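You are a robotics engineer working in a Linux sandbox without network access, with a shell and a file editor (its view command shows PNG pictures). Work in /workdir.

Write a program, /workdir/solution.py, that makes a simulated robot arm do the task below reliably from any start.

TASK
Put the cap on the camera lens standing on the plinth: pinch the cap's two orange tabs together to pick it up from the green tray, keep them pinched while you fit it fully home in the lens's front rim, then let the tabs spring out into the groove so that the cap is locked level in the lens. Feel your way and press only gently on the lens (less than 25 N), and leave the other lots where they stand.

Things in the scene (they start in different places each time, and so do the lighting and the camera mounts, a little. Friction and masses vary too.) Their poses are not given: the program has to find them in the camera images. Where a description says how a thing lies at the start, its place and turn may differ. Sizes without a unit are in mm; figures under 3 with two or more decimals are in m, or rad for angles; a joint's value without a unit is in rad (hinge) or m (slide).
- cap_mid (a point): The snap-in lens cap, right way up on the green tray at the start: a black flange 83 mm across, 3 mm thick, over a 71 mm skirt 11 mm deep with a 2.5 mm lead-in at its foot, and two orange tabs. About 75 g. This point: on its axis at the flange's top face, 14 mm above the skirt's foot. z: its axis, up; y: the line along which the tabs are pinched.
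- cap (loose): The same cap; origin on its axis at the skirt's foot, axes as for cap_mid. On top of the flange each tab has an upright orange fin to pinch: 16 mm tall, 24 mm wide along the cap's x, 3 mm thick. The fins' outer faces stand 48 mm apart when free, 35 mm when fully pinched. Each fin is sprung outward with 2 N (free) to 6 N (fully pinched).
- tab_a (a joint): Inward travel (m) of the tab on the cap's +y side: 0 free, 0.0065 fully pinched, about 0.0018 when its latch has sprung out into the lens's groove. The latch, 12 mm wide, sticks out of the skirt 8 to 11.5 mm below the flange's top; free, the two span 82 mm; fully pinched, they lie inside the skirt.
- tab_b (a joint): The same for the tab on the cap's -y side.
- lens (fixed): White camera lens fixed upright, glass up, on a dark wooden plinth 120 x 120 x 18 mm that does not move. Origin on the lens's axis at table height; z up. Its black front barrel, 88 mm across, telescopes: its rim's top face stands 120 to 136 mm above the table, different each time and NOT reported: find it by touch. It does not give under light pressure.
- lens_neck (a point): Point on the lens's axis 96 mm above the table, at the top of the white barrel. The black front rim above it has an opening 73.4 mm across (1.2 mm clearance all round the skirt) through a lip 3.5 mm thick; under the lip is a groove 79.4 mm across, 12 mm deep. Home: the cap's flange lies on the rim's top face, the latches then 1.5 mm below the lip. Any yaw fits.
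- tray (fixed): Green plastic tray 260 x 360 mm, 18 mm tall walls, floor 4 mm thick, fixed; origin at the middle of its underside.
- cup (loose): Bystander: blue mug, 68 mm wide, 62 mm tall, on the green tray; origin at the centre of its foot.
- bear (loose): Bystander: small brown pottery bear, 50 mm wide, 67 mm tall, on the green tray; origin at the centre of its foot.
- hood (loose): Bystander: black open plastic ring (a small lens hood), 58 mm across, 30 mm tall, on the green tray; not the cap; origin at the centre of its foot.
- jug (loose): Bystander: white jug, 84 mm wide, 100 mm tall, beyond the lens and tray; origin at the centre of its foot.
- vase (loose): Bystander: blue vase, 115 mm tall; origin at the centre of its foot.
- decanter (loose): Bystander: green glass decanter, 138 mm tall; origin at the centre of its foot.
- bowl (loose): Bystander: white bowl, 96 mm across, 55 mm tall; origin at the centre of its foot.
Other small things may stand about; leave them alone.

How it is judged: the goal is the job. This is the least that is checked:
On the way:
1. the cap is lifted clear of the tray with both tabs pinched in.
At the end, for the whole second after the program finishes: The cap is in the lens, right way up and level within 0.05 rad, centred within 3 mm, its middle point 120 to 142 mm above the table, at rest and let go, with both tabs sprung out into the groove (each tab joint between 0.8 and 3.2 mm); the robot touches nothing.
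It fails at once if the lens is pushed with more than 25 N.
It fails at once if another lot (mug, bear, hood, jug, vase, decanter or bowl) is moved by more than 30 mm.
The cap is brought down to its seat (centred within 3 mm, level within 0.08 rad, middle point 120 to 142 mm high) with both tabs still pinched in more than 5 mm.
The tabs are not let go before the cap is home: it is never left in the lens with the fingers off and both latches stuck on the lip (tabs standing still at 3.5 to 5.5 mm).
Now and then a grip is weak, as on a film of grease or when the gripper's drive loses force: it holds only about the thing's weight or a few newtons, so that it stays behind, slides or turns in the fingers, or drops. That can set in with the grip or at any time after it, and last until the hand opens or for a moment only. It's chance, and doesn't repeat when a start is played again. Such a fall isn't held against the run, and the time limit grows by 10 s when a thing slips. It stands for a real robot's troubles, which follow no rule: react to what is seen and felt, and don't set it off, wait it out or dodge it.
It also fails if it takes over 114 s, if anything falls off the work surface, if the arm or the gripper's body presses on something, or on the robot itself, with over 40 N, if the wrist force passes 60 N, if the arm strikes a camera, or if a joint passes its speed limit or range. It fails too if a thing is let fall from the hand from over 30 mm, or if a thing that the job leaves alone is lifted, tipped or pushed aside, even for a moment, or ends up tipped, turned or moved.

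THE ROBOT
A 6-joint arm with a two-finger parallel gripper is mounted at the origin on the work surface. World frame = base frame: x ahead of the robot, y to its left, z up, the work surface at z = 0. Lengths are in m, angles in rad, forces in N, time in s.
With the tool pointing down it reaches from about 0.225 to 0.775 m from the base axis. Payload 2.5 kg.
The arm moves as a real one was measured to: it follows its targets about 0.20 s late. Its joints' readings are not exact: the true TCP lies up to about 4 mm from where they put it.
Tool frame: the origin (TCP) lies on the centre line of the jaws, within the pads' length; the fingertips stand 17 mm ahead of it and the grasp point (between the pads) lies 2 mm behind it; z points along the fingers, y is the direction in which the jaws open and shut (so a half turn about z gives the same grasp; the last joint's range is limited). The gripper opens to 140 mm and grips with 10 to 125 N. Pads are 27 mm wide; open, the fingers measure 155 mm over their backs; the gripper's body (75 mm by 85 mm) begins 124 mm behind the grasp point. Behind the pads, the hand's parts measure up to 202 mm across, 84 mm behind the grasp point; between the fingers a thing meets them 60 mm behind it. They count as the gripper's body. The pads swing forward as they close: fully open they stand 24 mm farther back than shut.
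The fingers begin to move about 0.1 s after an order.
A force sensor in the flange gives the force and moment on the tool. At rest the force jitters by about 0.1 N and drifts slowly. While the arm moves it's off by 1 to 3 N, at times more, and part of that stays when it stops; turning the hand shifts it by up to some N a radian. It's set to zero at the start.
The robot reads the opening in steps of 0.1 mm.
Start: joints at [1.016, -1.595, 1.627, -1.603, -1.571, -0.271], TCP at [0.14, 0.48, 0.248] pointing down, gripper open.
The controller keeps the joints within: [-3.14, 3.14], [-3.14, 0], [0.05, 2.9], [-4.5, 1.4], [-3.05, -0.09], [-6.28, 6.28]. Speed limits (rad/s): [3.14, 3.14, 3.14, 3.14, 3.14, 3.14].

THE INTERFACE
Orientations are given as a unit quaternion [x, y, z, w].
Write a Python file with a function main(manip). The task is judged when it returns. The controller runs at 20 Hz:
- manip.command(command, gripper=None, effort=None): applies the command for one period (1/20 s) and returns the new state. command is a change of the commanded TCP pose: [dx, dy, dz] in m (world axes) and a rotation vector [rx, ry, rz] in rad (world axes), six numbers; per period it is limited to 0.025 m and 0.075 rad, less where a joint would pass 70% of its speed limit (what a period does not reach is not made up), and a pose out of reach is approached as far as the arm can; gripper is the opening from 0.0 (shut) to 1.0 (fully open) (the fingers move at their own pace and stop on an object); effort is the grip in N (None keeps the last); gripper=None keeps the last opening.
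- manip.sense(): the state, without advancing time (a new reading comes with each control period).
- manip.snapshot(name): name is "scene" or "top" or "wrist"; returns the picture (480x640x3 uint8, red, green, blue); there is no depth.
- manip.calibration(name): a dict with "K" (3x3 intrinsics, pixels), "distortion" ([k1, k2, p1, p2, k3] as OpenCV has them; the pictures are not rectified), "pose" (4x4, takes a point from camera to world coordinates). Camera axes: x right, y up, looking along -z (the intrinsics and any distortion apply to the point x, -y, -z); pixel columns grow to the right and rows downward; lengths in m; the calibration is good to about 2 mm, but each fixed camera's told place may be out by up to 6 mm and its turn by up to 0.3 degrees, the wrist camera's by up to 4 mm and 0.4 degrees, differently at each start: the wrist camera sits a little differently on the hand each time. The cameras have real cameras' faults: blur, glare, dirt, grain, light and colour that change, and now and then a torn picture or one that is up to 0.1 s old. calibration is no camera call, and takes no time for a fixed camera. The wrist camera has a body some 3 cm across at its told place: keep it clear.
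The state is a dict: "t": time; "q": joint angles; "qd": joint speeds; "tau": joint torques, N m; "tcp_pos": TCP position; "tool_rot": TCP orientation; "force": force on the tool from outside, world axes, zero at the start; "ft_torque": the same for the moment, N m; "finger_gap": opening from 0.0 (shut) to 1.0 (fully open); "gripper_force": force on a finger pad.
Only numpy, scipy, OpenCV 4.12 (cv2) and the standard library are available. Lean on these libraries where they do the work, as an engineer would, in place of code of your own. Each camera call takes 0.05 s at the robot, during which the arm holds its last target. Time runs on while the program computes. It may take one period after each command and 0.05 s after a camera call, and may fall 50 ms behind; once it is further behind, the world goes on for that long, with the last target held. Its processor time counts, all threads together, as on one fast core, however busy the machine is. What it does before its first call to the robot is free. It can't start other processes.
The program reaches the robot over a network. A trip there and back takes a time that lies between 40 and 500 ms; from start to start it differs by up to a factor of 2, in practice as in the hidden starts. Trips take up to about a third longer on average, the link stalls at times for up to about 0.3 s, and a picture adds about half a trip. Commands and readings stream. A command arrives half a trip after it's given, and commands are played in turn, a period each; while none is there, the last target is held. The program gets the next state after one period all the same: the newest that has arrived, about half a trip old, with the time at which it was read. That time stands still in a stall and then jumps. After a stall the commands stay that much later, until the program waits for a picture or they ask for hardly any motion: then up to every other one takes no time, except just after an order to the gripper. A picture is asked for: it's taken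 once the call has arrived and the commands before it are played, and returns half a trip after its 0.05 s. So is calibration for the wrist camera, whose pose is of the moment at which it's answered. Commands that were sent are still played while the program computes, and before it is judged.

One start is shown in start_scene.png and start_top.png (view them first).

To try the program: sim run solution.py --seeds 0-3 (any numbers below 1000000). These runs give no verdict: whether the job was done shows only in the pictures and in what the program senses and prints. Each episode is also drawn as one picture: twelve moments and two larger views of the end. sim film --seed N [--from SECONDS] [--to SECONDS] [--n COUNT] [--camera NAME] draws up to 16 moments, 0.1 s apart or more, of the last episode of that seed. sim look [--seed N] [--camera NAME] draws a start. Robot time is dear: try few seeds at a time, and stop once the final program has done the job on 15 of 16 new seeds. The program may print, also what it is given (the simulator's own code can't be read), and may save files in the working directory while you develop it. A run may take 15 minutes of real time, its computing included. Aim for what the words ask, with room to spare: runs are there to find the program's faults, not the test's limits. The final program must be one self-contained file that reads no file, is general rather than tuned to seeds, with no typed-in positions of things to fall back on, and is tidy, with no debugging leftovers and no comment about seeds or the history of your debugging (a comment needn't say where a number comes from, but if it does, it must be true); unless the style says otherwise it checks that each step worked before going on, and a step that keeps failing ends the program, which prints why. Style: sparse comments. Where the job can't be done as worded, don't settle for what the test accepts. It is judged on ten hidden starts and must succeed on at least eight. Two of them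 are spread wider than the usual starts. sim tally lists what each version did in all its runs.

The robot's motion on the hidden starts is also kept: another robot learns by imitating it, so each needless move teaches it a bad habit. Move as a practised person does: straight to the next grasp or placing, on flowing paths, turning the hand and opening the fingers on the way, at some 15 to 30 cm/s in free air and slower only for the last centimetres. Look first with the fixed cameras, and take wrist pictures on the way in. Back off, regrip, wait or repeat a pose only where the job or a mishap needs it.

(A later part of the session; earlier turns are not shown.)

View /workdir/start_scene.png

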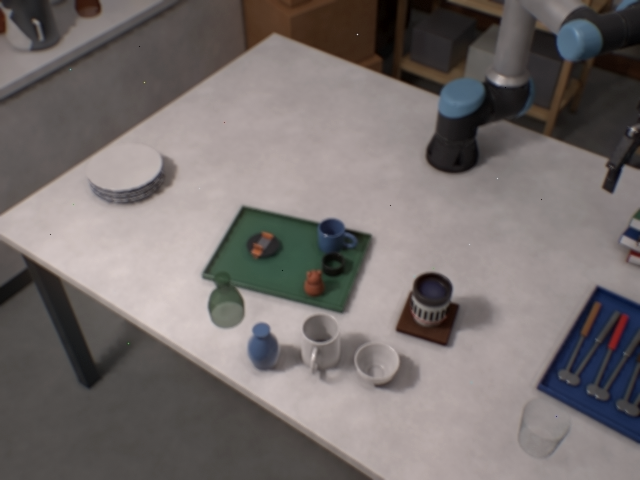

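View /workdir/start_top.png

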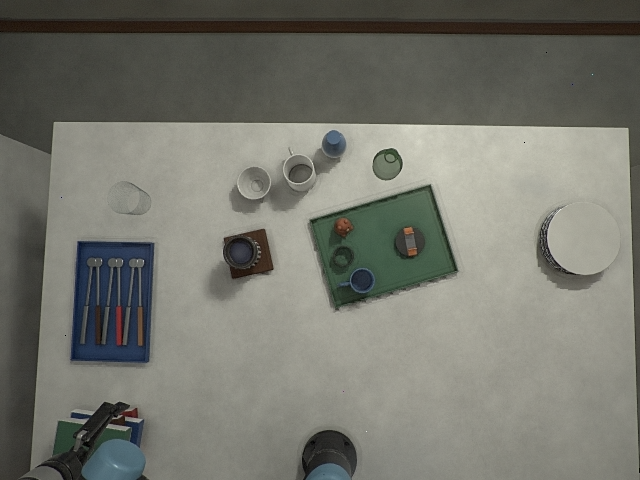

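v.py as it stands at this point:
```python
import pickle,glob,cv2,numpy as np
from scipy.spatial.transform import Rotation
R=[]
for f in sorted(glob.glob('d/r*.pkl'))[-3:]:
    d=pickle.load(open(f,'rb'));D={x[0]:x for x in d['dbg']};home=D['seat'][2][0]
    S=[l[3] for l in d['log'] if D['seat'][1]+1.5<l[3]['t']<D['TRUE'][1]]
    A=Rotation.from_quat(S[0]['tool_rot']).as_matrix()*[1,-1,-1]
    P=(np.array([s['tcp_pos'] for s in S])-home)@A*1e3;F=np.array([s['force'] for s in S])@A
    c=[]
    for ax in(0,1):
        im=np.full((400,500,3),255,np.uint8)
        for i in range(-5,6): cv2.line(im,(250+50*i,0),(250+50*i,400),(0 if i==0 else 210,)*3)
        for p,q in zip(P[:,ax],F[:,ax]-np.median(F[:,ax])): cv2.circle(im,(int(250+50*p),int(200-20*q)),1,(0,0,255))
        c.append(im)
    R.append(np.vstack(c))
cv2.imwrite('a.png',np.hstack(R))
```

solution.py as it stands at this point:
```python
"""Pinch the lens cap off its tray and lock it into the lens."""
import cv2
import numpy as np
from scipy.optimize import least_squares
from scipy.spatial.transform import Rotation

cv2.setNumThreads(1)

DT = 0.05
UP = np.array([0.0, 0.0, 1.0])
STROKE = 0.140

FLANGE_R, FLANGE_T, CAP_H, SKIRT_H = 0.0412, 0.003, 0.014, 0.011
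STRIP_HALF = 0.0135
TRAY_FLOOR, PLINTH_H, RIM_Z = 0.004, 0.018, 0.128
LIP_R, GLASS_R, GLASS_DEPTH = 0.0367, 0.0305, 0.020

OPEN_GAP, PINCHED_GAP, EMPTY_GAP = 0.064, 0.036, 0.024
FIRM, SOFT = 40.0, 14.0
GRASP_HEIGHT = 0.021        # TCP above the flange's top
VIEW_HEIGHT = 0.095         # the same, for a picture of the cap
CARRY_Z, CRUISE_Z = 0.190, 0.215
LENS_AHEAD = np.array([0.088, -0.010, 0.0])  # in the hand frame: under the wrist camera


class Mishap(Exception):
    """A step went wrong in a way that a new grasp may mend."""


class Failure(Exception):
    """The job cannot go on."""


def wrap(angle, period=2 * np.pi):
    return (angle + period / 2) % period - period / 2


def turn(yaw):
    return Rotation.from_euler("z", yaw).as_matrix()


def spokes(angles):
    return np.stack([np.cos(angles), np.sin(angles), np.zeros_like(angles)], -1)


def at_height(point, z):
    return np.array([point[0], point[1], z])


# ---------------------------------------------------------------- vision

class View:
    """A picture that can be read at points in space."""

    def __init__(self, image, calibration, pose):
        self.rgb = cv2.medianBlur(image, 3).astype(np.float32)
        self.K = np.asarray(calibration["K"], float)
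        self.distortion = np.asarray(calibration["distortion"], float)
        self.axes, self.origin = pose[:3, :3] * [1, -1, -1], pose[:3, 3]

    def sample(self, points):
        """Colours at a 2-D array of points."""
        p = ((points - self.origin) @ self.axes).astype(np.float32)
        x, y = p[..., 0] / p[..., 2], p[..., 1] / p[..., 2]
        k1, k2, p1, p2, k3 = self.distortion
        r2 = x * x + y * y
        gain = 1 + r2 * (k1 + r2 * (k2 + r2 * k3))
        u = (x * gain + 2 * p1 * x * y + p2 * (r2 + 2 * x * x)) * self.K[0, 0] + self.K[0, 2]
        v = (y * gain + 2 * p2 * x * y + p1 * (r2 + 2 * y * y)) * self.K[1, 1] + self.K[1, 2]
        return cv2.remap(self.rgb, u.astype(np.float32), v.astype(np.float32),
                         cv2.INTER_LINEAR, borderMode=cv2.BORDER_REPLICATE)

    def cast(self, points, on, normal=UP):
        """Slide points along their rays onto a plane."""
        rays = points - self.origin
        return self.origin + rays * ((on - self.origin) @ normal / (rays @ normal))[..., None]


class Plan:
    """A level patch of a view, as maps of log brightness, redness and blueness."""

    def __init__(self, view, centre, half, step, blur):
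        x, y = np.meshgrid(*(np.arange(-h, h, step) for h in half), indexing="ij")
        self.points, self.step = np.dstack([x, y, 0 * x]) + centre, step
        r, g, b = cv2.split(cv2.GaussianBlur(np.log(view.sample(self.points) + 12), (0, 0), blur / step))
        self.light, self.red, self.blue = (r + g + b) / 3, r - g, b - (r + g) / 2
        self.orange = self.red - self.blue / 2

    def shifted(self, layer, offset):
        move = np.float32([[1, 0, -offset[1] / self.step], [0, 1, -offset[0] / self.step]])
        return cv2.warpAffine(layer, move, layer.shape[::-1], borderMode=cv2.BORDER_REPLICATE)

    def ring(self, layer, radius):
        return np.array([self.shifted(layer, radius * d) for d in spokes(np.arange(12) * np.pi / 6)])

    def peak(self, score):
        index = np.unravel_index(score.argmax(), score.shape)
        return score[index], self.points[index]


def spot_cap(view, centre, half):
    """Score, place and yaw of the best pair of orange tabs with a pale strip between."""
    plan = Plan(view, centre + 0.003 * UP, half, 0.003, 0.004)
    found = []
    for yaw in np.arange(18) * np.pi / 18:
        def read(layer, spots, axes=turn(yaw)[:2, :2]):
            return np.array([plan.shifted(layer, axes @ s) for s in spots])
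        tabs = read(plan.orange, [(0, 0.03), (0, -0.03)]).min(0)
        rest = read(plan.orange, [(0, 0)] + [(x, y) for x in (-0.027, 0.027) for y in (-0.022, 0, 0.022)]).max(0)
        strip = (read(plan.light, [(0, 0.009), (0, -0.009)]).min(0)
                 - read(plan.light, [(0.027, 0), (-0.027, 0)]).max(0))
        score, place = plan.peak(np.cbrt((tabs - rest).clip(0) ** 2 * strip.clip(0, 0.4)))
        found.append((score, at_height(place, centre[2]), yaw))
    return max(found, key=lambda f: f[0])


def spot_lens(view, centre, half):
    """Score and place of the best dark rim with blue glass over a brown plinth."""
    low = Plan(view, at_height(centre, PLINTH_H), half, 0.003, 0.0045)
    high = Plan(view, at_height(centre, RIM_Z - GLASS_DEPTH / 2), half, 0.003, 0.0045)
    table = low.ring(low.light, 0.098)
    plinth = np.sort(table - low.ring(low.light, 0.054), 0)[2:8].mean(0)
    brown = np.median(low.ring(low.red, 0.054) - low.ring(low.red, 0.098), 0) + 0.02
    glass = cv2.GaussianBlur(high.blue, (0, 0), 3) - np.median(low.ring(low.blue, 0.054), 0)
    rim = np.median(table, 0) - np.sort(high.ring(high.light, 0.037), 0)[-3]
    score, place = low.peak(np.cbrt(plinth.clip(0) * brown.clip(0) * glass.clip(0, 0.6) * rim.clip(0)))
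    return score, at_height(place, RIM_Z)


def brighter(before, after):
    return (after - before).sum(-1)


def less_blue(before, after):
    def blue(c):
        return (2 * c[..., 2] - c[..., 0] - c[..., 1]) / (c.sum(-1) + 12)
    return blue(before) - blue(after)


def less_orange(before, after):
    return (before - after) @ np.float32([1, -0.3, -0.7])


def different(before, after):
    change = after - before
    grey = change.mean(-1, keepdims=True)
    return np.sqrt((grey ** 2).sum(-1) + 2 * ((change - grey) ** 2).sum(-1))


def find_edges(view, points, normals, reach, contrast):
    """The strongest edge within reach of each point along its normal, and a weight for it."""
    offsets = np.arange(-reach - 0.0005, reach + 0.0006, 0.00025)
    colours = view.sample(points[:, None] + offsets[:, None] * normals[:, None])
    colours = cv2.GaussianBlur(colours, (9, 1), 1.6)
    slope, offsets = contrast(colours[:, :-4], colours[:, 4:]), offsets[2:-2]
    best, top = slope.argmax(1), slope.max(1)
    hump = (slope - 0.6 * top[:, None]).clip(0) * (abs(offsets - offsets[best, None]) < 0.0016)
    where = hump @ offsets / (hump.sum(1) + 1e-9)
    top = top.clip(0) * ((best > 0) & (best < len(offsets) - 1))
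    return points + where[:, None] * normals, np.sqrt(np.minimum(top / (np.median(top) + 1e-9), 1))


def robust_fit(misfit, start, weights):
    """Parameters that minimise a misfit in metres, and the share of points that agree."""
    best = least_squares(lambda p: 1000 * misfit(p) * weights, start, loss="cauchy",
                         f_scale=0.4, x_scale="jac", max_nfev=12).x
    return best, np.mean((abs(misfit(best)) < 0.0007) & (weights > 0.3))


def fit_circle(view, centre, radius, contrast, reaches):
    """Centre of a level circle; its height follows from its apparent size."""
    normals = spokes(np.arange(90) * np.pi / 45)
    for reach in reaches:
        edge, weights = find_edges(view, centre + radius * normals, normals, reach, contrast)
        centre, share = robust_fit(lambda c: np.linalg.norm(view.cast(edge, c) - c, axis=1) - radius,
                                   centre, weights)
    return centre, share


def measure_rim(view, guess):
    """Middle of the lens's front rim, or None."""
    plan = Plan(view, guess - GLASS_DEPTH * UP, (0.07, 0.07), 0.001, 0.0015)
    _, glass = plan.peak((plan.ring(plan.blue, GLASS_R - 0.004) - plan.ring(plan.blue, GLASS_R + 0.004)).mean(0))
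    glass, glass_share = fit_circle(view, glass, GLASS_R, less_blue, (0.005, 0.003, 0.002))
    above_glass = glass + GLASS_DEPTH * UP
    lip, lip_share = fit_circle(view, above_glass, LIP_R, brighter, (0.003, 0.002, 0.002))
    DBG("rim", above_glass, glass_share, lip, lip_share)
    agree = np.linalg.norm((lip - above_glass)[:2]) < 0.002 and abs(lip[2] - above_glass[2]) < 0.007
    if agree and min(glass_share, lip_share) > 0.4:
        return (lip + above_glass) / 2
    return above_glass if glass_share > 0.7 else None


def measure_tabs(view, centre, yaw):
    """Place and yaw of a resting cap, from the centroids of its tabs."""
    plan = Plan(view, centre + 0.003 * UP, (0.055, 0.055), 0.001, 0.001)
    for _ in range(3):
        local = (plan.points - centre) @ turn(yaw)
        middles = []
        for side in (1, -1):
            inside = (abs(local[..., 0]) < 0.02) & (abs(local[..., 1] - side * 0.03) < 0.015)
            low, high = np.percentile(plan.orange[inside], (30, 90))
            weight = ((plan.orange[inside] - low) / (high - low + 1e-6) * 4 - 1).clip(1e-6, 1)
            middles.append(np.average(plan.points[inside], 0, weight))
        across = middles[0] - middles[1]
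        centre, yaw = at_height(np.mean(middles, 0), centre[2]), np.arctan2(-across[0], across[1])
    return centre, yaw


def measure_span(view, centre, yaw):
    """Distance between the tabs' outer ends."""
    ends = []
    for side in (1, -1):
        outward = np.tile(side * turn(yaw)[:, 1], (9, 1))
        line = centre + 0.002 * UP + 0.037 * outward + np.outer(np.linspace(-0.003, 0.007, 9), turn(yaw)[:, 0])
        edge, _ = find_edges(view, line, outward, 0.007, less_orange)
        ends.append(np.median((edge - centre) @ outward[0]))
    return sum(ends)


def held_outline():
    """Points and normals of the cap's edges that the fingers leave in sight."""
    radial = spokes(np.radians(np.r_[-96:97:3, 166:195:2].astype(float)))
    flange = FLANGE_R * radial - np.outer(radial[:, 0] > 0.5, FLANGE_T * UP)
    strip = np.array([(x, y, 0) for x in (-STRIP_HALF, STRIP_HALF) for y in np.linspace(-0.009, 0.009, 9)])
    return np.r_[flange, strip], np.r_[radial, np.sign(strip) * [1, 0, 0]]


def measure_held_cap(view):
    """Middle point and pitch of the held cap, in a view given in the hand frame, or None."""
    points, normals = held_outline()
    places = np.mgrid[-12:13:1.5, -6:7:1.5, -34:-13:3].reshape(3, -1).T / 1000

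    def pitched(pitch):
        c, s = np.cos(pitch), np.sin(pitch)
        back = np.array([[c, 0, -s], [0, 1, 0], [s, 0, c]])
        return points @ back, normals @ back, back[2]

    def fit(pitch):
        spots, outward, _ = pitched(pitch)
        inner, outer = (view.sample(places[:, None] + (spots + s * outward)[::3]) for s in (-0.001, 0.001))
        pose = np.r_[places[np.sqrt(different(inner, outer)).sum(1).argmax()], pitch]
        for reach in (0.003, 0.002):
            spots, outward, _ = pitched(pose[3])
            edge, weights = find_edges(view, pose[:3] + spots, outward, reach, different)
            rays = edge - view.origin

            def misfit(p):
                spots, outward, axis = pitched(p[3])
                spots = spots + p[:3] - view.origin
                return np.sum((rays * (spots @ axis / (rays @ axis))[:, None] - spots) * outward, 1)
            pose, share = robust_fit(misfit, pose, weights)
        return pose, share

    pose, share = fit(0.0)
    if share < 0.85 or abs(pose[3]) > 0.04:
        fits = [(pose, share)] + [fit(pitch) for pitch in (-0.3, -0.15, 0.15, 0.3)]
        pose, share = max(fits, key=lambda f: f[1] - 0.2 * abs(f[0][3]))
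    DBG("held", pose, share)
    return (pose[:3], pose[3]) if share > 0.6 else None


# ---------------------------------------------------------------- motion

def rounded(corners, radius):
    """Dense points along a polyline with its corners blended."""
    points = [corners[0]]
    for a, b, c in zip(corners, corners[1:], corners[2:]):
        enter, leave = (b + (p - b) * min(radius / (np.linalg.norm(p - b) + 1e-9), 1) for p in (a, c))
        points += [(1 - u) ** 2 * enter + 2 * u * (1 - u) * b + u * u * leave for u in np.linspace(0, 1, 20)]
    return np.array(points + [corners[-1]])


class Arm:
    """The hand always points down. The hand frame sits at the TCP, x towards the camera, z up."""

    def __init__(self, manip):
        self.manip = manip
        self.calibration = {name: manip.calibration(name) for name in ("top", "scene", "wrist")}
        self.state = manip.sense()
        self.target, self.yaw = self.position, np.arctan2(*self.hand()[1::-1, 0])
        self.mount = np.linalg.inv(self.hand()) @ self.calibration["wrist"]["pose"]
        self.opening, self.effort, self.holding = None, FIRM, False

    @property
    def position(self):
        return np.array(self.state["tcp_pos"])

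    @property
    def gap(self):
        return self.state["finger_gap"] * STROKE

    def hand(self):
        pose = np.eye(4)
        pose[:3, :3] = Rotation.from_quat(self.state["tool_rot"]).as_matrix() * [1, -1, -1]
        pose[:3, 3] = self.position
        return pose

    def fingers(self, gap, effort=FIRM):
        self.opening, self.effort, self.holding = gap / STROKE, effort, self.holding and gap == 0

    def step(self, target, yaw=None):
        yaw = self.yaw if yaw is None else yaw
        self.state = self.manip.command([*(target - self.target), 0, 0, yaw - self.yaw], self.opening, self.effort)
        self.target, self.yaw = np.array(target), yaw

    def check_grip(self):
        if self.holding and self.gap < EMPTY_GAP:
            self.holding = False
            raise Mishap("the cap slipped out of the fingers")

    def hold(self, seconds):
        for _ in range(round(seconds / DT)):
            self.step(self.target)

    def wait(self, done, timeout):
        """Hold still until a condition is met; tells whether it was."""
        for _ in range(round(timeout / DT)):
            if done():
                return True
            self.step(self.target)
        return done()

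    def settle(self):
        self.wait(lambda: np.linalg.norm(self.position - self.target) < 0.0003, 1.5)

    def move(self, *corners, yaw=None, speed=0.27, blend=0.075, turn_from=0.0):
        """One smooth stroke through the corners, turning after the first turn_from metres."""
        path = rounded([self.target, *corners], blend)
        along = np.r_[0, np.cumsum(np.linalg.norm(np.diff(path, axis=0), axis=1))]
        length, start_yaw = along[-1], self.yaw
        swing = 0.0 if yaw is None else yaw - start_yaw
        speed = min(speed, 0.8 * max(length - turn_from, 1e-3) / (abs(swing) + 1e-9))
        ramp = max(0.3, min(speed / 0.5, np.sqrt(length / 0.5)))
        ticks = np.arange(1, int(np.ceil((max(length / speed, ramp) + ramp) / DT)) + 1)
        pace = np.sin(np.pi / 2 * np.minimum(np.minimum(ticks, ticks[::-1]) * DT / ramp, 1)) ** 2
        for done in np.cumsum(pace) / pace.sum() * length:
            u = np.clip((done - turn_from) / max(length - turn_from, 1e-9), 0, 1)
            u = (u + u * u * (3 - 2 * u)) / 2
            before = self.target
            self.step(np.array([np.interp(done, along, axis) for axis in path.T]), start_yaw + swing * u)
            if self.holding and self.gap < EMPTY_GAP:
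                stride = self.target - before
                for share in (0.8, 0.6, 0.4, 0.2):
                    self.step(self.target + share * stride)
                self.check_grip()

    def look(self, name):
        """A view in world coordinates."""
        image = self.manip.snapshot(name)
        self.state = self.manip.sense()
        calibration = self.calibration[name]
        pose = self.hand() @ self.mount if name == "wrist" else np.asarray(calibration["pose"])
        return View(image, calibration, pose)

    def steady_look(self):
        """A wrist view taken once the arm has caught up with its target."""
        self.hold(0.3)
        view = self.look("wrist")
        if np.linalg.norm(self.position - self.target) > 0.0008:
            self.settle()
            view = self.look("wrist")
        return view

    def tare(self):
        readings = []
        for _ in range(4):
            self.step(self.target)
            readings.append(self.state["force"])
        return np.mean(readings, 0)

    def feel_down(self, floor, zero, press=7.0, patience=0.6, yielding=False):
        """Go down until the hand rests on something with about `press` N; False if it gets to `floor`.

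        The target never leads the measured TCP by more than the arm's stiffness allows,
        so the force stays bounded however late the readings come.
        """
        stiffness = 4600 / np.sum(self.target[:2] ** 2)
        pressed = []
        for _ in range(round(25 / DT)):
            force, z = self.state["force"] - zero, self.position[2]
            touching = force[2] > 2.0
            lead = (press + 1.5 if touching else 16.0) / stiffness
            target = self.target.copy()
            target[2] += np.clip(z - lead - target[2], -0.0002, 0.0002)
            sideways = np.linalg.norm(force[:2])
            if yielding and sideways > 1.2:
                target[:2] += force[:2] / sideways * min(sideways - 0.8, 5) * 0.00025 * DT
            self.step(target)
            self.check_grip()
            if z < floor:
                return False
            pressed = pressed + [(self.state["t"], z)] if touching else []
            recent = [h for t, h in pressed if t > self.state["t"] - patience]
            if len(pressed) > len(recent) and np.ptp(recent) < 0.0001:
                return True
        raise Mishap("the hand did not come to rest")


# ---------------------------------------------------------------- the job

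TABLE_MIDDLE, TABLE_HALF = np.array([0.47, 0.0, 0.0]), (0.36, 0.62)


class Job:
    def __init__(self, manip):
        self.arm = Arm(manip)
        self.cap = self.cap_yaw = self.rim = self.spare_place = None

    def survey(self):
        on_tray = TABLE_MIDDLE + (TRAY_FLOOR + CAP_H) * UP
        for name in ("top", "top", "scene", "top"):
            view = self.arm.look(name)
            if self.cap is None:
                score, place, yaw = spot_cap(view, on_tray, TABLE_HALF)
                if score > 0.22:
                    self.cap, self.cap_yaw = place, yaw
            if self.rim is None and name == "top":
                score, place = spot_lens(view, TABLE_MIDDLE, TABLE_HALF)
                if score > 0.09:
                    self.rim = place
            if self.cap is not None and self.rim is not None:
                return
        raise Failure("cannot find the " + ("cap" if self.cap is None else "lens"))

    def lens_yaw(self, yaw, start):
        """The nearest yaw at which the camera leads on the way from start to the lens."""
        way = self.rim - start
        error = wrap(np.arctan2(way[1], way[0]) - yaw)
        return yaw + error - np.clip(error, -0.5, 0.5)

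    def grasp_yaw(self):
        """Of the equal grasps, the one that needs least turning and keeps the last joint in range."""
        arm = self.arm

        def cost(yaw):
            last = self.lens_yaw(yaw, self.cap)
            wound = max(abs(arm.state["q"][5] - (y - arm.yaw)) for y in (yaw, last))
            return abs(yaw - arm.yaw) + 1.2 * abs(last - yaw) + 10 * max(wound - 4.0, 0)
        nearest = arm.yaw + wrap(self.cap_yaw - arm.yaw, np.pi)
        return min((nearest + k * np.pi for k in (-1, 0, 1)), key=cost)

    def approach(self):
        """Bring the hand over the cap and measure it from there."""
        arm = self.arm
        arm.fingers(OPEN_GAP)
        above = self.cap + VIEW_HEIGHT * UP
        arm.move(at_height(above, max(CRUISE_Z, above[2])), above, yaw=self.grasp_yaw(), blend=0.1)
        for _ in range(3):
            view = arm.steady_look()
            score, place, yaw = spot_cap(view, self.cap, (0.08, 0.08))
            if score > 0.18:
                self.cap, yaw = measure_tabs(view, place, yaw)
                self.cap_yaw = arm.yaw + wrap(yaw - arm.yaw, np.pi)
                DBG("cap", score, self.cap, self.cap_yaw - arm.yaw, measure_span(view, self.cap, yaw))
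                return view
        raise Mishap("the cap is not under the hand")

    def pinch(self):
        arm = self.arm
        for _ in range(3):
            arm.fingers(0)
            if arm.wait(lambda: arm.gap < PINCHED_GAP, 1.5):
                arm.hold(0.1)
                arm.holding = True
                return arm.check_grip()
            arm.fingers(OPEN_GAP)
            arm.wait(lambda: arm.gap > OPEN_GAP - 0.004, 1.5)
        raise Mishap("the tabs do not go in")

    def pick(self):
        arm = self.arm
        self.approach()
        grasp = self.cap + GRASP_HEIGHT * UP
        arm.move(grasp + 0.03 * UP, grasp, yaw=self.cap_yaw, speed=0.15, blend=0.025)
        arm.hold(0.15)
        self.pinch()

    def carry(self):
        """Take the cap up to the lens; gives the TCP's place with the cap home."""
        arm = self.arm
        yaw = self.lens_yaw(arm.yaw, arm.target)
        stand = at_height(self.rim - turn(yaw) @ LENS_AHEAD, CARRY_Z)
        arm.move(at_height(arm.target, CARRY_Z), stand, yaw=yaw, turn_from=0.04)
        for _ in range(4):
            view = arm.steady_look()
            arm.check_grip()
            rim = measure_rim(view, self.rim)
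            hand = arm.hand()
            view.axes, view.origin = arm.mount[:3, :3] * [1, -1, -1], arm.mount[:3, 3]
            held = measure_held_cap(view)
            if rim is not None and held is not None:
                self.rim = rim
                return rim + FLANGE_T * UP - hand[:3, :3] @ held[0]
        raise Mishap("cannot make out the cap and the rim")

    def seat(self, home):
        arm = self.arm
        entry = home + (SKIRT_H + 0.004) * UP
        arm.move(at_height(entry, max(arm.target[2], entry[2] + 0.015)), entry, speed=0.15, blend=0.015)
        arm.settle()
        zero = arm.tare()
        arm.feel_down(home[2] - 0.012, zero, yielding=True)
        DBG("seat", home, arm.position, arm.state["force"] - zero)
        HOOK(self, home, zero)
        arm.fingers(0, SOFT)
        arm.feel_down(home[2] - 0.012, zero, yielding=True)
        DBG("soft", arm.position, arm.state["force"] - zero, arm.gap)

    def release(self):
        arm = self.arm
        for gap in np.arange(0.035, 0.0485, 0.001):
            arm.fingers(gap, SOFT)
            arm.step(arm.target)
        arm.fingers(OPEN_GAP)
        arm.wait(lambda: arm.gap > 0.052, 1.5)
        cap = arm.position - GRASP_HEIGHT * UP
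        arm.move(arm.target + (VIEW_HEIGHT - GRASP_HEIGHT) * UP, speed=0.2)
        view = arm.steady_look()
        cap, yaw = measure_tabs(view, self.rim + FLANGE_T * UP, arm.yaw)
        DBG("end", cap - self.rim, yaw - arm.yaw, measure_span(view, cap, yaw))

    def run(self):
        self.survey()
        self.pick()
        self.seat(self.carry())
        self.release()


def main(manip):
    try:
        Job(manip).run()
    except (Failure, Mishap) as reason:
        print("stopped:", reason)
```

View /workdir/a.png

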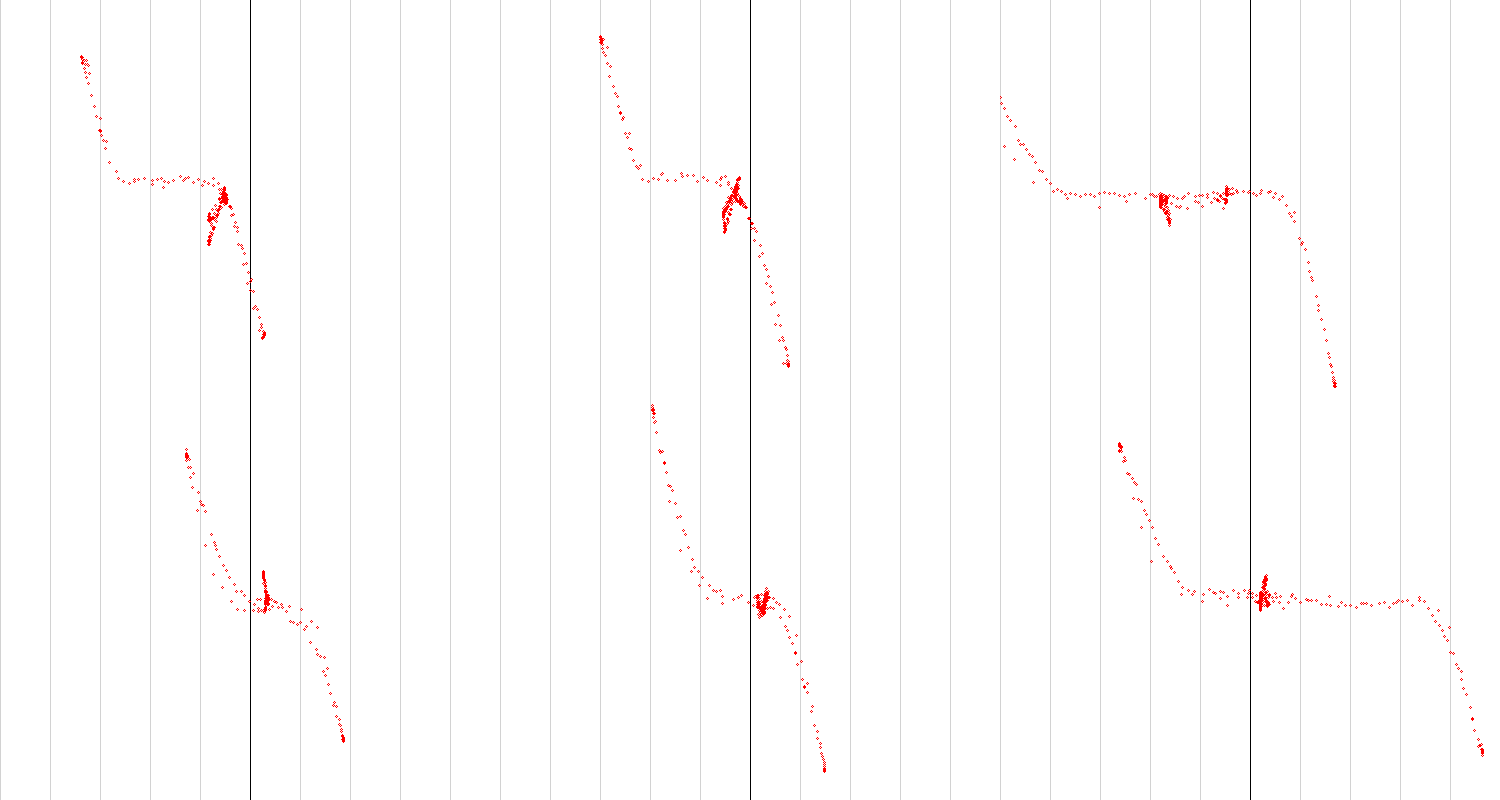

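```bash
cd /workdir; for s in $(seq 10 29) 32 39; do p=$(sim look --seed $s --camera scene | sed 's/picture: //'); mv $p look/scene_$s.png; done
cat > v.py <<'E'
exec(open('dev.py').read())
import glob
d=pickle.load(open(sorted(glob.glob('d/p*.pkl'))[0],'rb'))
R=[]
for s in list(range(10,30))+[32,39]:
    o=[]
    for n in('top','scene'):
        v=View(cv2.imread(f'look/{n}_{s}.png')[...,::-1].copy(),d[n][1],d[n][1]['pose'])
        a=spot_cap(v,np.array([.5,0,.018]),(.35,.6));b=spot_lens(v,np.array([.5,0,0]),(.35,.6));o.append((a,b))
    print(s,*['%.2f %.2f d=%3.0f |'%(o[0][k][0],o[1][k][0],1e3*np.linalg.norm(o[0][k][1]-o[1][k][1])) for k in(0,1)])
E
python3 v.py
```

```text
10 0.51 0.55 d= 75 | 0.37 0.54 d= 64 |
11 0.35 0.23 d=214 | 0.14 0.38 d= 25 |
12 0.47 0.49 d= 31 | 0.38 0.43 d= 30 |
13 0.46 0.55 d= 25 | 0.20 0.57 d= 35 |
14 0.47 0.54 d= 48 | 0.37 0.55 d= 53 |
15 0.54 0.59 d= 49 | 0.40 0.52 d= 30 |
16 0.38 0.19 d= 45 | 0.49 0.34 d= 47 |
17 0.46 0.59 d= 28 | 0.46 0.55 d= 26 |
18 0.50 0.48 d= 30 | 0.43 0.24 d= 51 |
19 0.30 0.52 d= 15 | 0.48 0.56 d=  9 |
20 0.47 0.20 d= 31 | 0.40 0.45 d= 34 |
21 0.50 0.39 d= 30 | 0.54 0.33 d= 21 |
22 0.45 0.43 d= 60 | 0.42 0.39 d= 48 |
23 0.47 0.63 d= 39 | 0.48 0.60 d= 38 |
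24 0.54 0.54 d= 34 | 0.51 0.61 d= 50 |
25 0.52 0.49 d= 36 | 0.27 0.23 d= 36 |
26 0.52 0.39 d= 55 | 0.37 0.52 d= 48 |
27 0.50 0.52 d= 51 | 0.47 0.55 d= 47 |
28 0.51 0.63 d= 38 | 0.37 0.57 d= 36 |
29 0.54 0.45 d= 70 | 0.50 0.30 d= 72 |
32 0.37 0.51 d= 53 | 0.11 0.47 d= 59 |
39 0.41 0.49 d= 22 | 0.18 0.64 d=  7 |
```

```bash
cd /workdir; python3 - <<'E'
s=open('solution.py').read()
a=s.index("FLANGE_R, FLANGE_T");b=s.index("class Failure")
s=s[:a]+'''FLANGE_T, SKIRT_H, TAB_SPAN = 0.003, 0.011, 0.0788
FLANGE_R, STRIP_HALF = 0.0405, 0.0133        # as they appear in a picture
CAP_ON_TRAY_Z, PLINTH_H, RIM_Z = 0.018, 0.018, 0.128
LIP_R, GLASS_R, GLASS_DEPTH = 0.0367, 0.0305, 0.020

OPEN_GAP, PINCHED_GAP, LIGHT_GAP, EMPTY_GAP = 0.064, 0.036, 0.034, 0.024
GRIP_N, FEEL_N, PRESS_N = 40.0, 18.0, 8.0
GRASP_HEIGHT, VIEW_HEIGHT = 0.019, 0.095     # TCP above the flange's top
CARRY_Z, CRUISE_Z = 0.190, 0.215
LENS_AHEAD = np.array([0.088, -0.010, 0.0])  # hand frame: right under the wrist camera
REACH_MIDDLE, REACH_HALF = np.array([0.49, 0.0, CAP_ON_TRAY_Z]), (0.35, 0.60)
SURE_SCORE, LEAST_SCORE = 0.30, 0.17


class Mishap(Exception):
    """A step went wrong in a way that another try may mend."""


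class BadGrip(Mishap):
    """The cap is still in the hand but must be grasped anew."""


'''+s[b:]
a=s.index("def rounded")
s=s[:a]+'''def rounded(corners, radius):
    """Dense points along a polyline with its corners blended."""
    points = [corners[0]]
    for i, corner in enumerate(corners[1:-1], 1):
        ends = []
        for j in (i - 1, i + 1):
            leg = corners[j] - corner
            most = 1.0 if j in (0, len(corners) - 1) else 0.5
            ends.append(corner + leg * min(radius / (np.linalg.norm(leg) + 1e-9), most))
        points += [(1 - u) ** 2 * ends[0] + 2 * u * (1 - u) * corner + u * u * ends[1]
                   for u in np.linspace(0, 1, 20)]
    return np.array(points + [corners[-1]])


def round_base(start, end):
    """A corner, if one is needed, that keeps a crossing clear of the robot's base."""
    way = end - start
    u = -start[:2] @ way[:2] / (way[:2] @ way[:2] + 1e-9)
    nearest = start + u * way
    radius = np.linalg.norm(nearest[:2])
    return [at_height(nearest * 0.29 / radius, nearest[2])] if 0.1 < u < 0.9 and radius < 0.255 else []


class Arm:
    """The hand always points down. The hand frame sits at the TCP, x towards the camera, z up."""

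    def __init__(self, manip):
        self.manip = manip
        self.calibration = {name: manip.calibration(name) for name in ("top", "scene", "wrist")}
        self.state = manip.sense()
        hand = self.hand()
        self.target, self.yaw = self.position, np.arctan2(hand[1, 0], hand[0, 0])
        self.mount = np.linalg.inv(hand) @ self.calibration["wrist"]["pose"]
        self.opening, self.holding = OPEN_GAP, False

    @property
    def position(self):
        return np.array(self.state["tcp_pos"])

    @property
    def gap(self):
        return self.state["finger_gap"] * STROKE

    def hand(self):
        pose = np.eye(4)
        pose[:3, :3] = Rotation.from_quat(self.state["tool_rot"]).as_matrix() * [1, -1, -1]
        pose[:3, 3] = self.position
        return pose

    def step(self, target, yaw=None):
        yaw = self.yaw if yaw is None else yaw
        self.state = self.manip.command([*(target - self.target), 0, 0, yaw - self.yaw],
                                        self.opening / STROKE, GRIP_N)
        self.target, self.yaw = np.array(target), yaw

    def hold(self, seconds):
        for _ in range(round(seconds / DT)):
            self.step(self.target)

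    def wait(self, done, timeout):
        """Hold still until a condition is met; tells whether it was."""
        for _ in range(round(timeout / DT)):
            if done():
                return True
            self.step(self.target)
        return done()

    def settle(self):
        self.wait(lambda: np.linalg.norm(self.position - self.target) < 0.0004, 1.5)

    def check_held(self):
        if self.holding and self.gap < EMPTY_GAP:
            self.holding = False
            raise Mishap("the cap slipped out of the fingers")

    def check_pinched(self):
        self.check_held()
        if self.gap > PINCHED_GAP:
            raise BadGrip("the grip gave way and the tabs sprang out")

    def move(self, *corners, yaw=None, speed=0.27, blend=0.075, turn_after=0.0, watch=None):
        """One smooth stroke through the corners; it brakes if `watch` raises a Mishap."""
        path = rounded([self.target, *corners], blend)
        along = np.r_[0, np.cumsum(np.linalg.norm(np.diff(path, axis=0), axis=1))]
        length, start_yaw = along[-1], self.yaw
        swing = 0.0 if yaw is None else yaw - start_yaw
        turning = max(length - turn_after, 0.001)
        speed = min(speed, 0.9 * turning / (abs(swing) + 1e-9))
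        ramp = max(0.3, min(speed / 0.5, np.sqrt(length / 0.5)))
        ticks = np.arange(1, np.ceil((max(length / speed, ramp) + ramp) / DT) + 1)
        pace = np.sin(np.pi / 2 * np.minimum(np.minimum(ticks, ticks[::-1]) * DT / ramp, 1)) ** 2

        def advance(done):
            u = np.clip(1 - (length - done) / turning, 0, 1)
            self.step(np.array([np.interp(done, along, axis) for axis in path.T]),
                      start_yaw + swing * (u + u * u * (3 - 2 * u)) / 2)

        done = 0.0
        for stride in pace / pace.sum() * length:
            done += stride
            advance(done)
            try:
                if watch:
                    watch()
            except Mishap:
                for share in np.cumsum([0.8, 0.6, 0.4, 0.2]):
                    advance(done + share * stride)
                raise

    def travel(self, end, height, yaw=None, watch=None):
        """Rise to a height, cross there and come down to `end`, all in one stroke."""
        start = self.target
        height = max(height, end[2])
        lift = [at_height(start, height)] if height > start[2] + 0.005 else []
        drop = [end] if end[2] < height - 0.005 else []
        top = at_height(end, height)
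        blend = np.clip((height - start[2]) / 2, 0.015, 0.075) if lift else 0.1
        self.move(*lift, *round_base(lift[0] if lift else start, top), top, *drop, yaw=yaw, blend=blend,
                  turn_after=0.25 * max(height - start[2], 0), watch=watch)

    def look(self, name):
        image = self.manip.snapshot(name)
        self.state = self.manip.sense()
        calibration = self.calibration[name]
        pose = self.hand() @ self.mount if name == "wrist" else np.asarray(calibration["pose"])
        return View(image, calibration, pose)

    def steady_look(self):
        """A wrist view taken once the arm has caught up with its target."""
        self.hold(0.3)
        view = self.look("wrist")
        if np.linalg.norm(self.position - self.target) > 0.0008:
            self.settle()
            view = self.look("wrist")
        return view

    def tare(self):
        self.settle()
        readings = []
        for _ in range(4):
            self.step(self.target)
            readings.append(self.state["force"])
        return np.mean(readings, 0)

    def feel_down(self, floor, zero, patience=0.4):
        """Go down, giving way sideways, until the hand rests on something (True) or reaches `floor`.

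        The target never leads the measured TCP by more than the arm's stiffness turns into
        FEEL_N, so the force stays bounded however late the readings come.
        """
        stiffness = 12800 * (0.6 / np.linalg.norm(self.target[:2])) ** 1.5
        pressed = []
        for _ in range(round(25 / DT)):
            force, z = self.state["force"] - zero, self.position[2]
            touching = force[2] > 2.0
            lead = (PRESS_N if touching else FEEL_N) / stiffness
            target = self.target + np.clip(z - lead - self.target[2], -0.0002, 0.0002) * UP
            sideways = np.linalg.norm(force[:2])
            if sideways > 1.2:
                target[:2] += force[:2] / sideways * min(sideways - 0.6, 5) * 0.00025 * DT
            self.step(target)
            self.check_held()
            if z < floor:
                return False
            pressed = pressed + [(self.state["t"], z)] if touching else []
            recent = [height for t, height in pressed if t > self.state["t"] - patience]
            if len(pressed) > len(recent) > 3 and np.ptp(recent) < 0.0001:
                return True
        raise Mishap("the hand did not come to rest")

    def pinch(self):
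        """Close on the fins, rising as the pads swing forward so that they do not press the cap down."""
        for opening in [*np.linspace(0.052, 0.035, 10), 0.034, 0, 0]:
            self.opening = opening
            self.step(self.target + 0.0002 * UP)
        self.holding = True
        self.wait(lambda: self.gap < LIGHT_GAP, 1.2)
        self.hold(0.1)
        self.check_held()

    def let_go(self):
        """Ease the fingers open, sinking as the pads swing back; tells whether the tabs followed."""
        self.holding, followed = False, True
        for tick, opening in enumerate([*np.linspace(0.035, 0.046, 10), *[OPEN_GAP] * 30]):
            self.opening = opening
            self.step(self.target - 0.0002 * (tick < 5) * UP)
            if self.gap < 0.0422 and self.state["gripper_force"] < 0.5:
                followed = False
            if self.gap > 0.052:
                return followed
        raise Failure("the fingers do not open")


# ---------------------------------------------------------------- the job

class Job:
    def __init__(self, manip):
        self.arm = Arm(manip)
        self.cap = self.cap_yaw = self.rim = None
        self.first_place = self.first_span = None
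        self.droop = 0.0

    def survey(self):
        """Find the cap and the lens with the fixed cameras."""
        cap = lens = (0.0,)
        for name in ("top", "scene", "top", "scene"):
            view = self.arm.look(name)
            if cap[0] < SURE_SCORE:
                cap = best(cap, spot_cap(view, REACH_MIDDLE, REACH_HALF))
            if lens[0] < SURE_SCORE:
                lens = best(lens, spot_lens(view, REACH_MIDDLE, REACH_HALF))
            if min(cap[0], lens[0]) > (SURE_SCORE if name == "top" else LEAST_SCORE):
                break
        DBG("survey", cap[0], lens[0])
        if min(cap[0], lens[0]) < LEAST_SCORE:
            raise Failure("cannot find the " + ("cap" if cap[0] < lens[0] else "lens"))
        _, self.cap, self.cap_yaw = cap
        self.rim = lens[1]

    def search(self):
        """Find the cap again after it has left the hand."""
        arm = self.arm
        if arm.opening < OPEN_GAP:
            arm.move(arm.target + 0.02 * UP)
            arm.opening = OPEN_GAP
        for stand_back in (False, True):
            if stand_back:
                arm.travel(at_height(0.3 * arm.target / np.linalg.norm(arm.target[:2]), 0.3), 0.3)
            elif arm.target[2] < self.cap[2] + VIEW_HEIGHT:
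                arm.move(at_height(arm.target, self.cap[2] + VIEW_HEIGHT))
            found = (0.0,)
            for name in ("wrist", "top", "scene"):
                if name == "wrist":
                    view = arm.steady_look()
                    low = spot_cap(view, at_height(arm.target, CAP_ON_TRAY_Z), (0.2, 0.2))
                else:
                    view = arm.look(name)
                    low = spot_cap(view, REACH_MIDDLE, REACH_HALF)
                on_lens = spot_cap(view, self.rim + SKIRT_H * UP, (0.04, 0.04))
                found = best(found, on_lens if on_lens[0] > max(LEAST_SCORE, 0.8 * low[0]) else low)
                DBG("search " + name, *found)
                if found[0] > SURE_SCORE:
                    break
            if found[0] > (LEAST_SCORE if stand_back else SURE_SCORE):
                _, self.cap, self.cap_yaw = found
                return
        raise Failure("the cap is out of sight or no longer right way up")

    def on_lens(self, point):
        return np.linalg.norm((point - self.rim)[:2]) < 0.06

    def lens_yaw(self, yaw, start):
        """The nearest yaw at which the camera leads on the way from start to the lens."""
        if self.on_lens(start):
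            return yaw
        way = self.rim - start
        error = wrap(np.arctan2(way[1], way[0]) - yaw)
        return yaw + error - np.clip(error, -0.5, 0.5)

    def grasp_yaw(self):
        """Of the equal grasps, the one that needs least turning and keeps the last joint in range."""
        arm = self.arm

        def cost(yaw):
            last = self.lens_yaw(yaw, self.cap)
            wound = max(abs(arm.state["q"][5] - (y - arm.yaw)) for y in (yaw, last))
            return abs(yaw - arm.yaw) + 1.2 * abs(last - yaw) + 10 * max(wound - 4.0, 0)
        nearest = arm.yaw + wrap(self.cap_yaw - arm.yaw, np.pi)
        return min((nearest + k * np.pi for k in (-1, 0, 1)), key=cost)

    def approach(self):
        """Bring the hand over the cap and measure it from there; gives the view."""
        arm = self.arm
        if not 0.23 < np.linalg.norm(self.cap[:2]) < 0.77:
            raise Failure("the cap is out of reach")
        above = self.cap + VIEW_HEIGHT * UP
        if np.linalg.norm((above - arm.target)[:2]) < 0.03:
            arm.move(above, yaw=arm.yaw + wrap(self.cap_yaw - arm.yaw, np.pi))
        else:
            arm.travel(above, min(CRUISE_Z, max(arm.target[2], CARRY_Z)), yaw=self.grasp_yaw())
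        for _ in range(3):
            view = arm.steady_look()
            score, place, yaw = spot_cap(view, self.cap, (0.08, 0.08))
            if score > LEAST_SCORE:
                self.cap, yaw = measure_tabs(view, place, yaw)
                self.cap_yaw = arm.yaw + wrap(yaw - arm.yaw, np.pi)
                return view
        raise Mishap("the cap is not under the hand")

    def pick(self):
        arm = self.arm
        view = self.approach()
        span = measure_span(view, self.cap, self.cap_yaw)
        DBG("cap", self.cap, self.cap_yaw - arm.yaw, span)
        if self.first_place is None:
            self.first_place, self.first_span = self.cap, span
        if np.linalg.norm(self.cap - self.first_place) < 0.02 and abs(span - self.first_span) < 0.002:
            grasp = self.cap + GRASP_HEIGHT * UP
            arm.move(grasp + 0.03 * UP, grasp, yaw=self.cap_yaw, speed=0.15, blend=0.03)
            arm.hold(0.25)
        else:
            self.feel_for_cap(view, span)
        self.droop = 0.0
        arm.pinch()
        if arm.gap > PINCHED_GAP:
            self.pinch_again()
        arm.check_pinched()

    def feel_for_cap(self, view, span):
        """Take up the grasp on a fallen cap, whose height is known only from its apparent size."""
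        arm = self.arm
        if not self.on_lens(self.cap):
            scaled = view.origin + (self.cap - view.origin) * self.first_span / span
            self.cap = view.cast(self.cap, max(scaled[2], CAP_ON_TRAY_Z - 0.004) * UP)
        start = self.cap + (GRASP_HEIGHT + 0.004) * UP
        arm.move(start + 0.03 * UP, start, yaw=self.cap_yaw, speed=0.12, blend=0.03)
        if not arm.feel_down(start[2] - 0.03, arm.tare(), patience=0.25):
            raise Mishap("the fingers do not reach the cap")
        arm.move(at_height(arm.target, arm.position[2] + 0.007))
        arm.hold(0.2)

    def pinch_again(self):
        """A fresh grip on a cap that is resting on something."""
        self.arm.let_go()
        self.arm.move(self.arm.target - 0.0016 * UP)
        self.arm.pinch()

    def put_back(self):
        """Set a badly held cap down where it first lay."""
        arm = self.arm
        start = self.first_place + (GRASP_HEIGHT + self.droop + 0.014) * UP
        arm.opening = 0
        if np.linalg.norm((start - arm.target)[:2]) < 0.01:
            arm.move(at_height(arm.target, min(start[2], arm.target[2])), speed=0.15, watch=arm.check_held)
        else:
            arm.travel(start, CARRY_Z, watch=arm.check_held)
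        arm.feel_down(self.first_place[2] + GRASP_HEIGHT - 0.002, arm.tare())
        arm.let_go()
        self.cap, self.cap_yaw = self.first_place, arm.yaw

    def carry(self):
        """Take the cap up to the lens; gives the TCP's place with the cap home.

        Cap and rim are measured in the same picture, so that the camera's mounting error cancels.
        """
        arm = self.arm
        arm.opening = 0
        yaw = self.lens_yaw(arm.yaw, arm.target)
        height = max(CARRY_Z, arm.target[2] + 0.025 * self.on_lens(arm.target))
        arm.travel(at_height(self.rim - turn(yaw) @ LENS_AHEAD, height), height, yaw, watch=arm.check_pinched)
        for _ in range(3):
            view = arm.steady_look()
            arm.check_pinched()
            rim = measure_rim(view, self.rim)
            view.place(arm.mount)
            held = measure_held_cap(view)
            if rim is not None and held is not None:
                break
        if held is None:
            self.droop = 0.015
            raise BadGrip("cannot make out the cap in the hand")
        middle, pitch = held
        self.droop = FLANGE_R * abs(np.sin(pitch))
        if abs(pitch) > 0.08:
            raise BadGrip("the cap has turned in the fingers")
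        if rim is None:
            raise Mishap("cannot make out the lens's rim")
        self.rim = rim
        return rim + FLANGE_T * UP - arm.hand()[:3, :3] @ middle

    def seat(self, home):
        """Feel the skirt into the rim and the flange down onto it."""
        arm = self.arm
        entry = home + (SKIRT_H + 0.003) * UP
        arm.move(at_height(entry, max(arm.target[2], entry[2] + 0.01)), entry, speed=0.18, blend=0.06,
                 watch=arm.check_pinched)
        zero = arm.tare()
        for _ in range(3):
            blocked = arm.feel_down(home[2] + 0.005, zero, patience=2.0 if arm.gap < PINCHED_GAP else 0.4)
            if not blocked:
                # A light grip keeps the tabs in but lets the flange settle flat on the rim.
                arm.opening = LIGHT_GAP
                if not arm.feel_down(home[2] - 0.012, zero, patience=0.5):
                    raise Mishap("the flange does not meet the rim")
            DBG("seat", blocked, arm.position - home, arm.state["force"] - zero, arm.gap, arm.state["gripper_force"])
            if arm.gap > PINCHED_GAP:
                print("the grip gave way in the lens")
                self.pinch_again()
            elif blocked:
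                raise Mishap("the skirt is caught on the rim")
            elif arm.let_go():
                return
            else:
                print("a latch is caught on the lip")
                arm.pinch()
        raise Mishap("the cap does not lock")

    def confirm(self):
        """Leave the cap, and see that both tabs stand as far out as the groove lets them."""
        arm = self.arm
        arm.move(arm.target + (VIEW_HEIGHT - GRASP_HEIGHT) * UP, speed=0.2)
        self.cap = self.rim + FLANGE_T * UP
        for _ in range(3):
            view = arm.steady_look()
            place, yaw = measure_tabs(view, self.cap, arm.yaw)
            travel = (TAB_SPAN - measure_span(view, place, yaw)) / 2
            DBG("end", place - self.cap, travel)
            if np.linalg.norm(place - self.cap) < 0.006 and 0.0007 < travel < 0.0029:
                return
        raise Mishap("the cap is not locked")

    def run(self):
        self.survey()
        trouble = None
        for _ in range(5):
            try:
                if trouble and not self.arm.holding:
                    self.search()
                elif isinstance(trouble, BadGrip):
                    self.put_back()
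                if not self.arm.holding:
                    self.pick()
                self.seat(self.carry())
                self.confirm()
                return
            except Mishap as mishap:
                print(mishap)
                trouble = mishap
        raise Failure(f"too many mishaps, the last: {trouble}")


def main(manip):
    try:
        Job(manip).run()
        print("the cap is locked in the lens")
    except Failure as reason:
        print("stopped:", reason)
'''
s=s.replace("""        self.axes, self.origin = pose[:3, :3] * [1, -1, -1], pose[:3, 3]
""","""        self.place(pose)

    def place(self, pose):
        self.axes, self.origin = pose[:3, :3] * [1, -1, -1], pose[:3, 3]
""")
s=s.replace("return max(found, key=lambda f: f[0])","return best(*found)")
s=s.replace("def at_height(",'''def best(*finds):
    return max(finds, key=lambda find: find[0])


def at_height(''')
s=s.replace("best, top = slope.argmax(1)","peak, top = slope.argmax(1)").replace("offsets[best, None]","offsets[peak, None]").replace("(best > 0) & (best < len","(peak > 0) & (peak < len")
s=s.replace("    best = least_squares","    fitted = least_squares").replace("                         f_scale=0.4","                           f_scale=0.4").replace("return best, np.mean((abs(misfit(best))","return fitted, np.mean((abs(misfit(fitted))")
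s=s.replace('''    def cast(self, points, on, normal=UP):
        """Slide points along their rays onto a plane."""
        rays = points - self.origin
        return self.origin + rays * ((on - self.origin) @ normal / (rays @ normal))[..., None]''','''    def cast(self, points, z):
        """Slide points along their rays to a height."""
        rays = points - self.origin
        return self.origin + rays * (z - self.origin[2]) / rays[..., 2:]''').replace("view.cast(edge, c)","view.cast(edge, c[2])").replace("CAP_ON_TRAY_Z - 0.004) * UP)","CAP_ON_TRAY_Z - 0.004))")
s=s.replace("-34:-13:3]","-32:-11:3]")
open('solution.py','w').write(s)
E
cat solution.py tail.py > dev.py; sim run dev.py --seeds 11,27,28,37,39,100
```

```text
seed 11: ran (30.86 s, 0.34 s of it while the program computed)
  peaks (forces smoothed over 0.04 s; joint_speed as a share of its limit): {'wrist_N': 12.23, 'joint_speed': 0.22}
  printed:
      0.0 survey 0.3607 0.3836
      5.6 cap [428.34  53.73  18.  ] 0.0321 0.0773
     11.2 rim [ 389.82 -297.22  121.08] 0.9667 [ 390.12 -296.94  119.88] 0.9889
     11.2 held [ -1.98  -2.56 -24.4  -15.98] 0.9796
     26.2 seat 0.0 [ 0.2  -0.08 -1.31] [-1.11  1.62  9.07] 0.0341 11.026
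     28.5 end [0.44 1.09 0.  ] 0.0019
    the cap is locked in the lens
seed 27: ran (25.72 s, 0.2 s of it while the program computed)
  peaks (forces smoothed over 0.04 s; joint_speed as a share of its limit): {'wrist_N': 10.56, 'joint_speed': 0.34}
  printed:
      0.0 survey 0.5112 0.4761
      5.2 cap [ 664.54 -178.41   18.  ] -0.0034 0.0778
     10.3 rim [433.48 129.45 132.66] 1.0 [433.82 129.3  130.67] 0.9667
     10.3 held [  0.04  -3.42 -24.59 -28.27] 0.949
     21.6 seat 0.0 [0.16 0.01 0.9 ] [-1.64  0.13  7.73] 0.0341 10.6283
     23.8 end [ 0.56 -0.65  0.  ] 0.0018
    the cap is locked in the lens
seed 28: ran (24.57 s, 0.21 s of it while the program computed)
  peaks (forces smoothed over 0.04 s; joint_speed as a share of its limit): {'wrist_N': 12.23, 'joint_speed': 0.26}
  printed:
      0.0 survey 0.5098 0.372
      4.2 cap [593.46 184.24  18.  ] -0.0202 0.0776
      9.2 rim [562.43 -39.66 129.1 ] 0.7111 [562.75 -39.44 132.35] 0.9444
      9.2 held [ -0.97   0.67 -24.41 -22.84] 0.9694
     20.1 seat 0.0 [ 0.19 -0.05  0.96] [-1.34  0.1   8.1 ] 0.0341 10.6469
     22.3 end [-0.21  0.12  0.  ] 0.0016
    the cap is locked in the lens
seed 37: ran (29.6 s, 0.21 s of it while the program computed)
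  peaks (forces smoothed over 0.04 s; joint_speed as a share of its limit): {'wrist_N': 11.59, 'joint_speed': 0.22}
  printed:
      0.0 survey 0.4261 0.3368
      5.2 cap [ 587.56 -165.39   18.  ] -0.0059 0.0776
     11.1 rim [389.2  257.45 122.66] 0.9889 [389.23 257.12 121.19] 1.0
     11.1 held [ -0.75   0.06 -26.1   -6.02] 1.0
     25.1 seat 0.0 [ 0.22  0.08 -0.53] [-1.36 -0.31  7.78] 0.0341 10.7491
     27.4 end [ 2.1  -0.45  0.  ] 0.0015
    the cap is locked in the lens
seed 39: ran (24.41 s, 0.34 s of it while the program computed)
  peaks (forces smoothed over 0.04 s; joint_speed as a share of its limit): {'wrist_N': 11.54, 'joint_speed': 0.39}
  printed:
      0.0 survey 0.4087 0.6748
      5.7 cap [ 372.11 -292.32   18.  ] -0.0254 0.0783
     11.4 rim [555.59 186.92 129.07] 1.0 [555.8  187.02 127.93] 0.9222
     11.4 held [  0.66  -2.27 -22.25 -23.14] 1.0
     20.3 seat 0.0 [ 0.06 -0.06 -0.  ] [-3.28 -0.35  8.56] 0.0341 10.9242
     22.4 end [-1.47 -0.83  0.  ] 0.0018
    the cap is locked in the lens
seed 100: ran (27.82 s, 0.22 s of it while the program computed)
  peaks (forces smoothed over 0.04 s; joint_speed as a share of its limit): {'wrist_N': 12.47, 'joint_speed': 0.19}
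  printed:
      0.0 survey 0.4995 0.4003
      4.0 cap [538.44 221.7   18.  ] -0.0624 0.0779
      9.7 rim [ 427.35 -165.96  126.15] 1.0 [ 427.34 -166.02  122.35] 1.0
      9.7 held [ -0.51  -0.7  -22.33 -22.07] 1.0
     23.4 seat 0.0 [ 0.14 -0.09 -0.18] [-1.7   1.36  8.43] 0.0341 10.8578
     25.5 end [1.07 0.5  0.  ] 0.002
    the cap is locked in the lens
seed 11 drawn, picture: /workdir/pics/film_13_11.png
seed 27 drawn, picture: /workdir/pics/film_13_27.png
seed 28 drawn, picture: /workdir/pics/film_13_28.png
seed 37 drawn, picture: /workdir/pics/film_13_37.png
seed 39 drawn, picture: /workdir/pics/film_13_39.png
seed 100 drawn, picture: /workdir/pics/film_13_100.png
6 run
```

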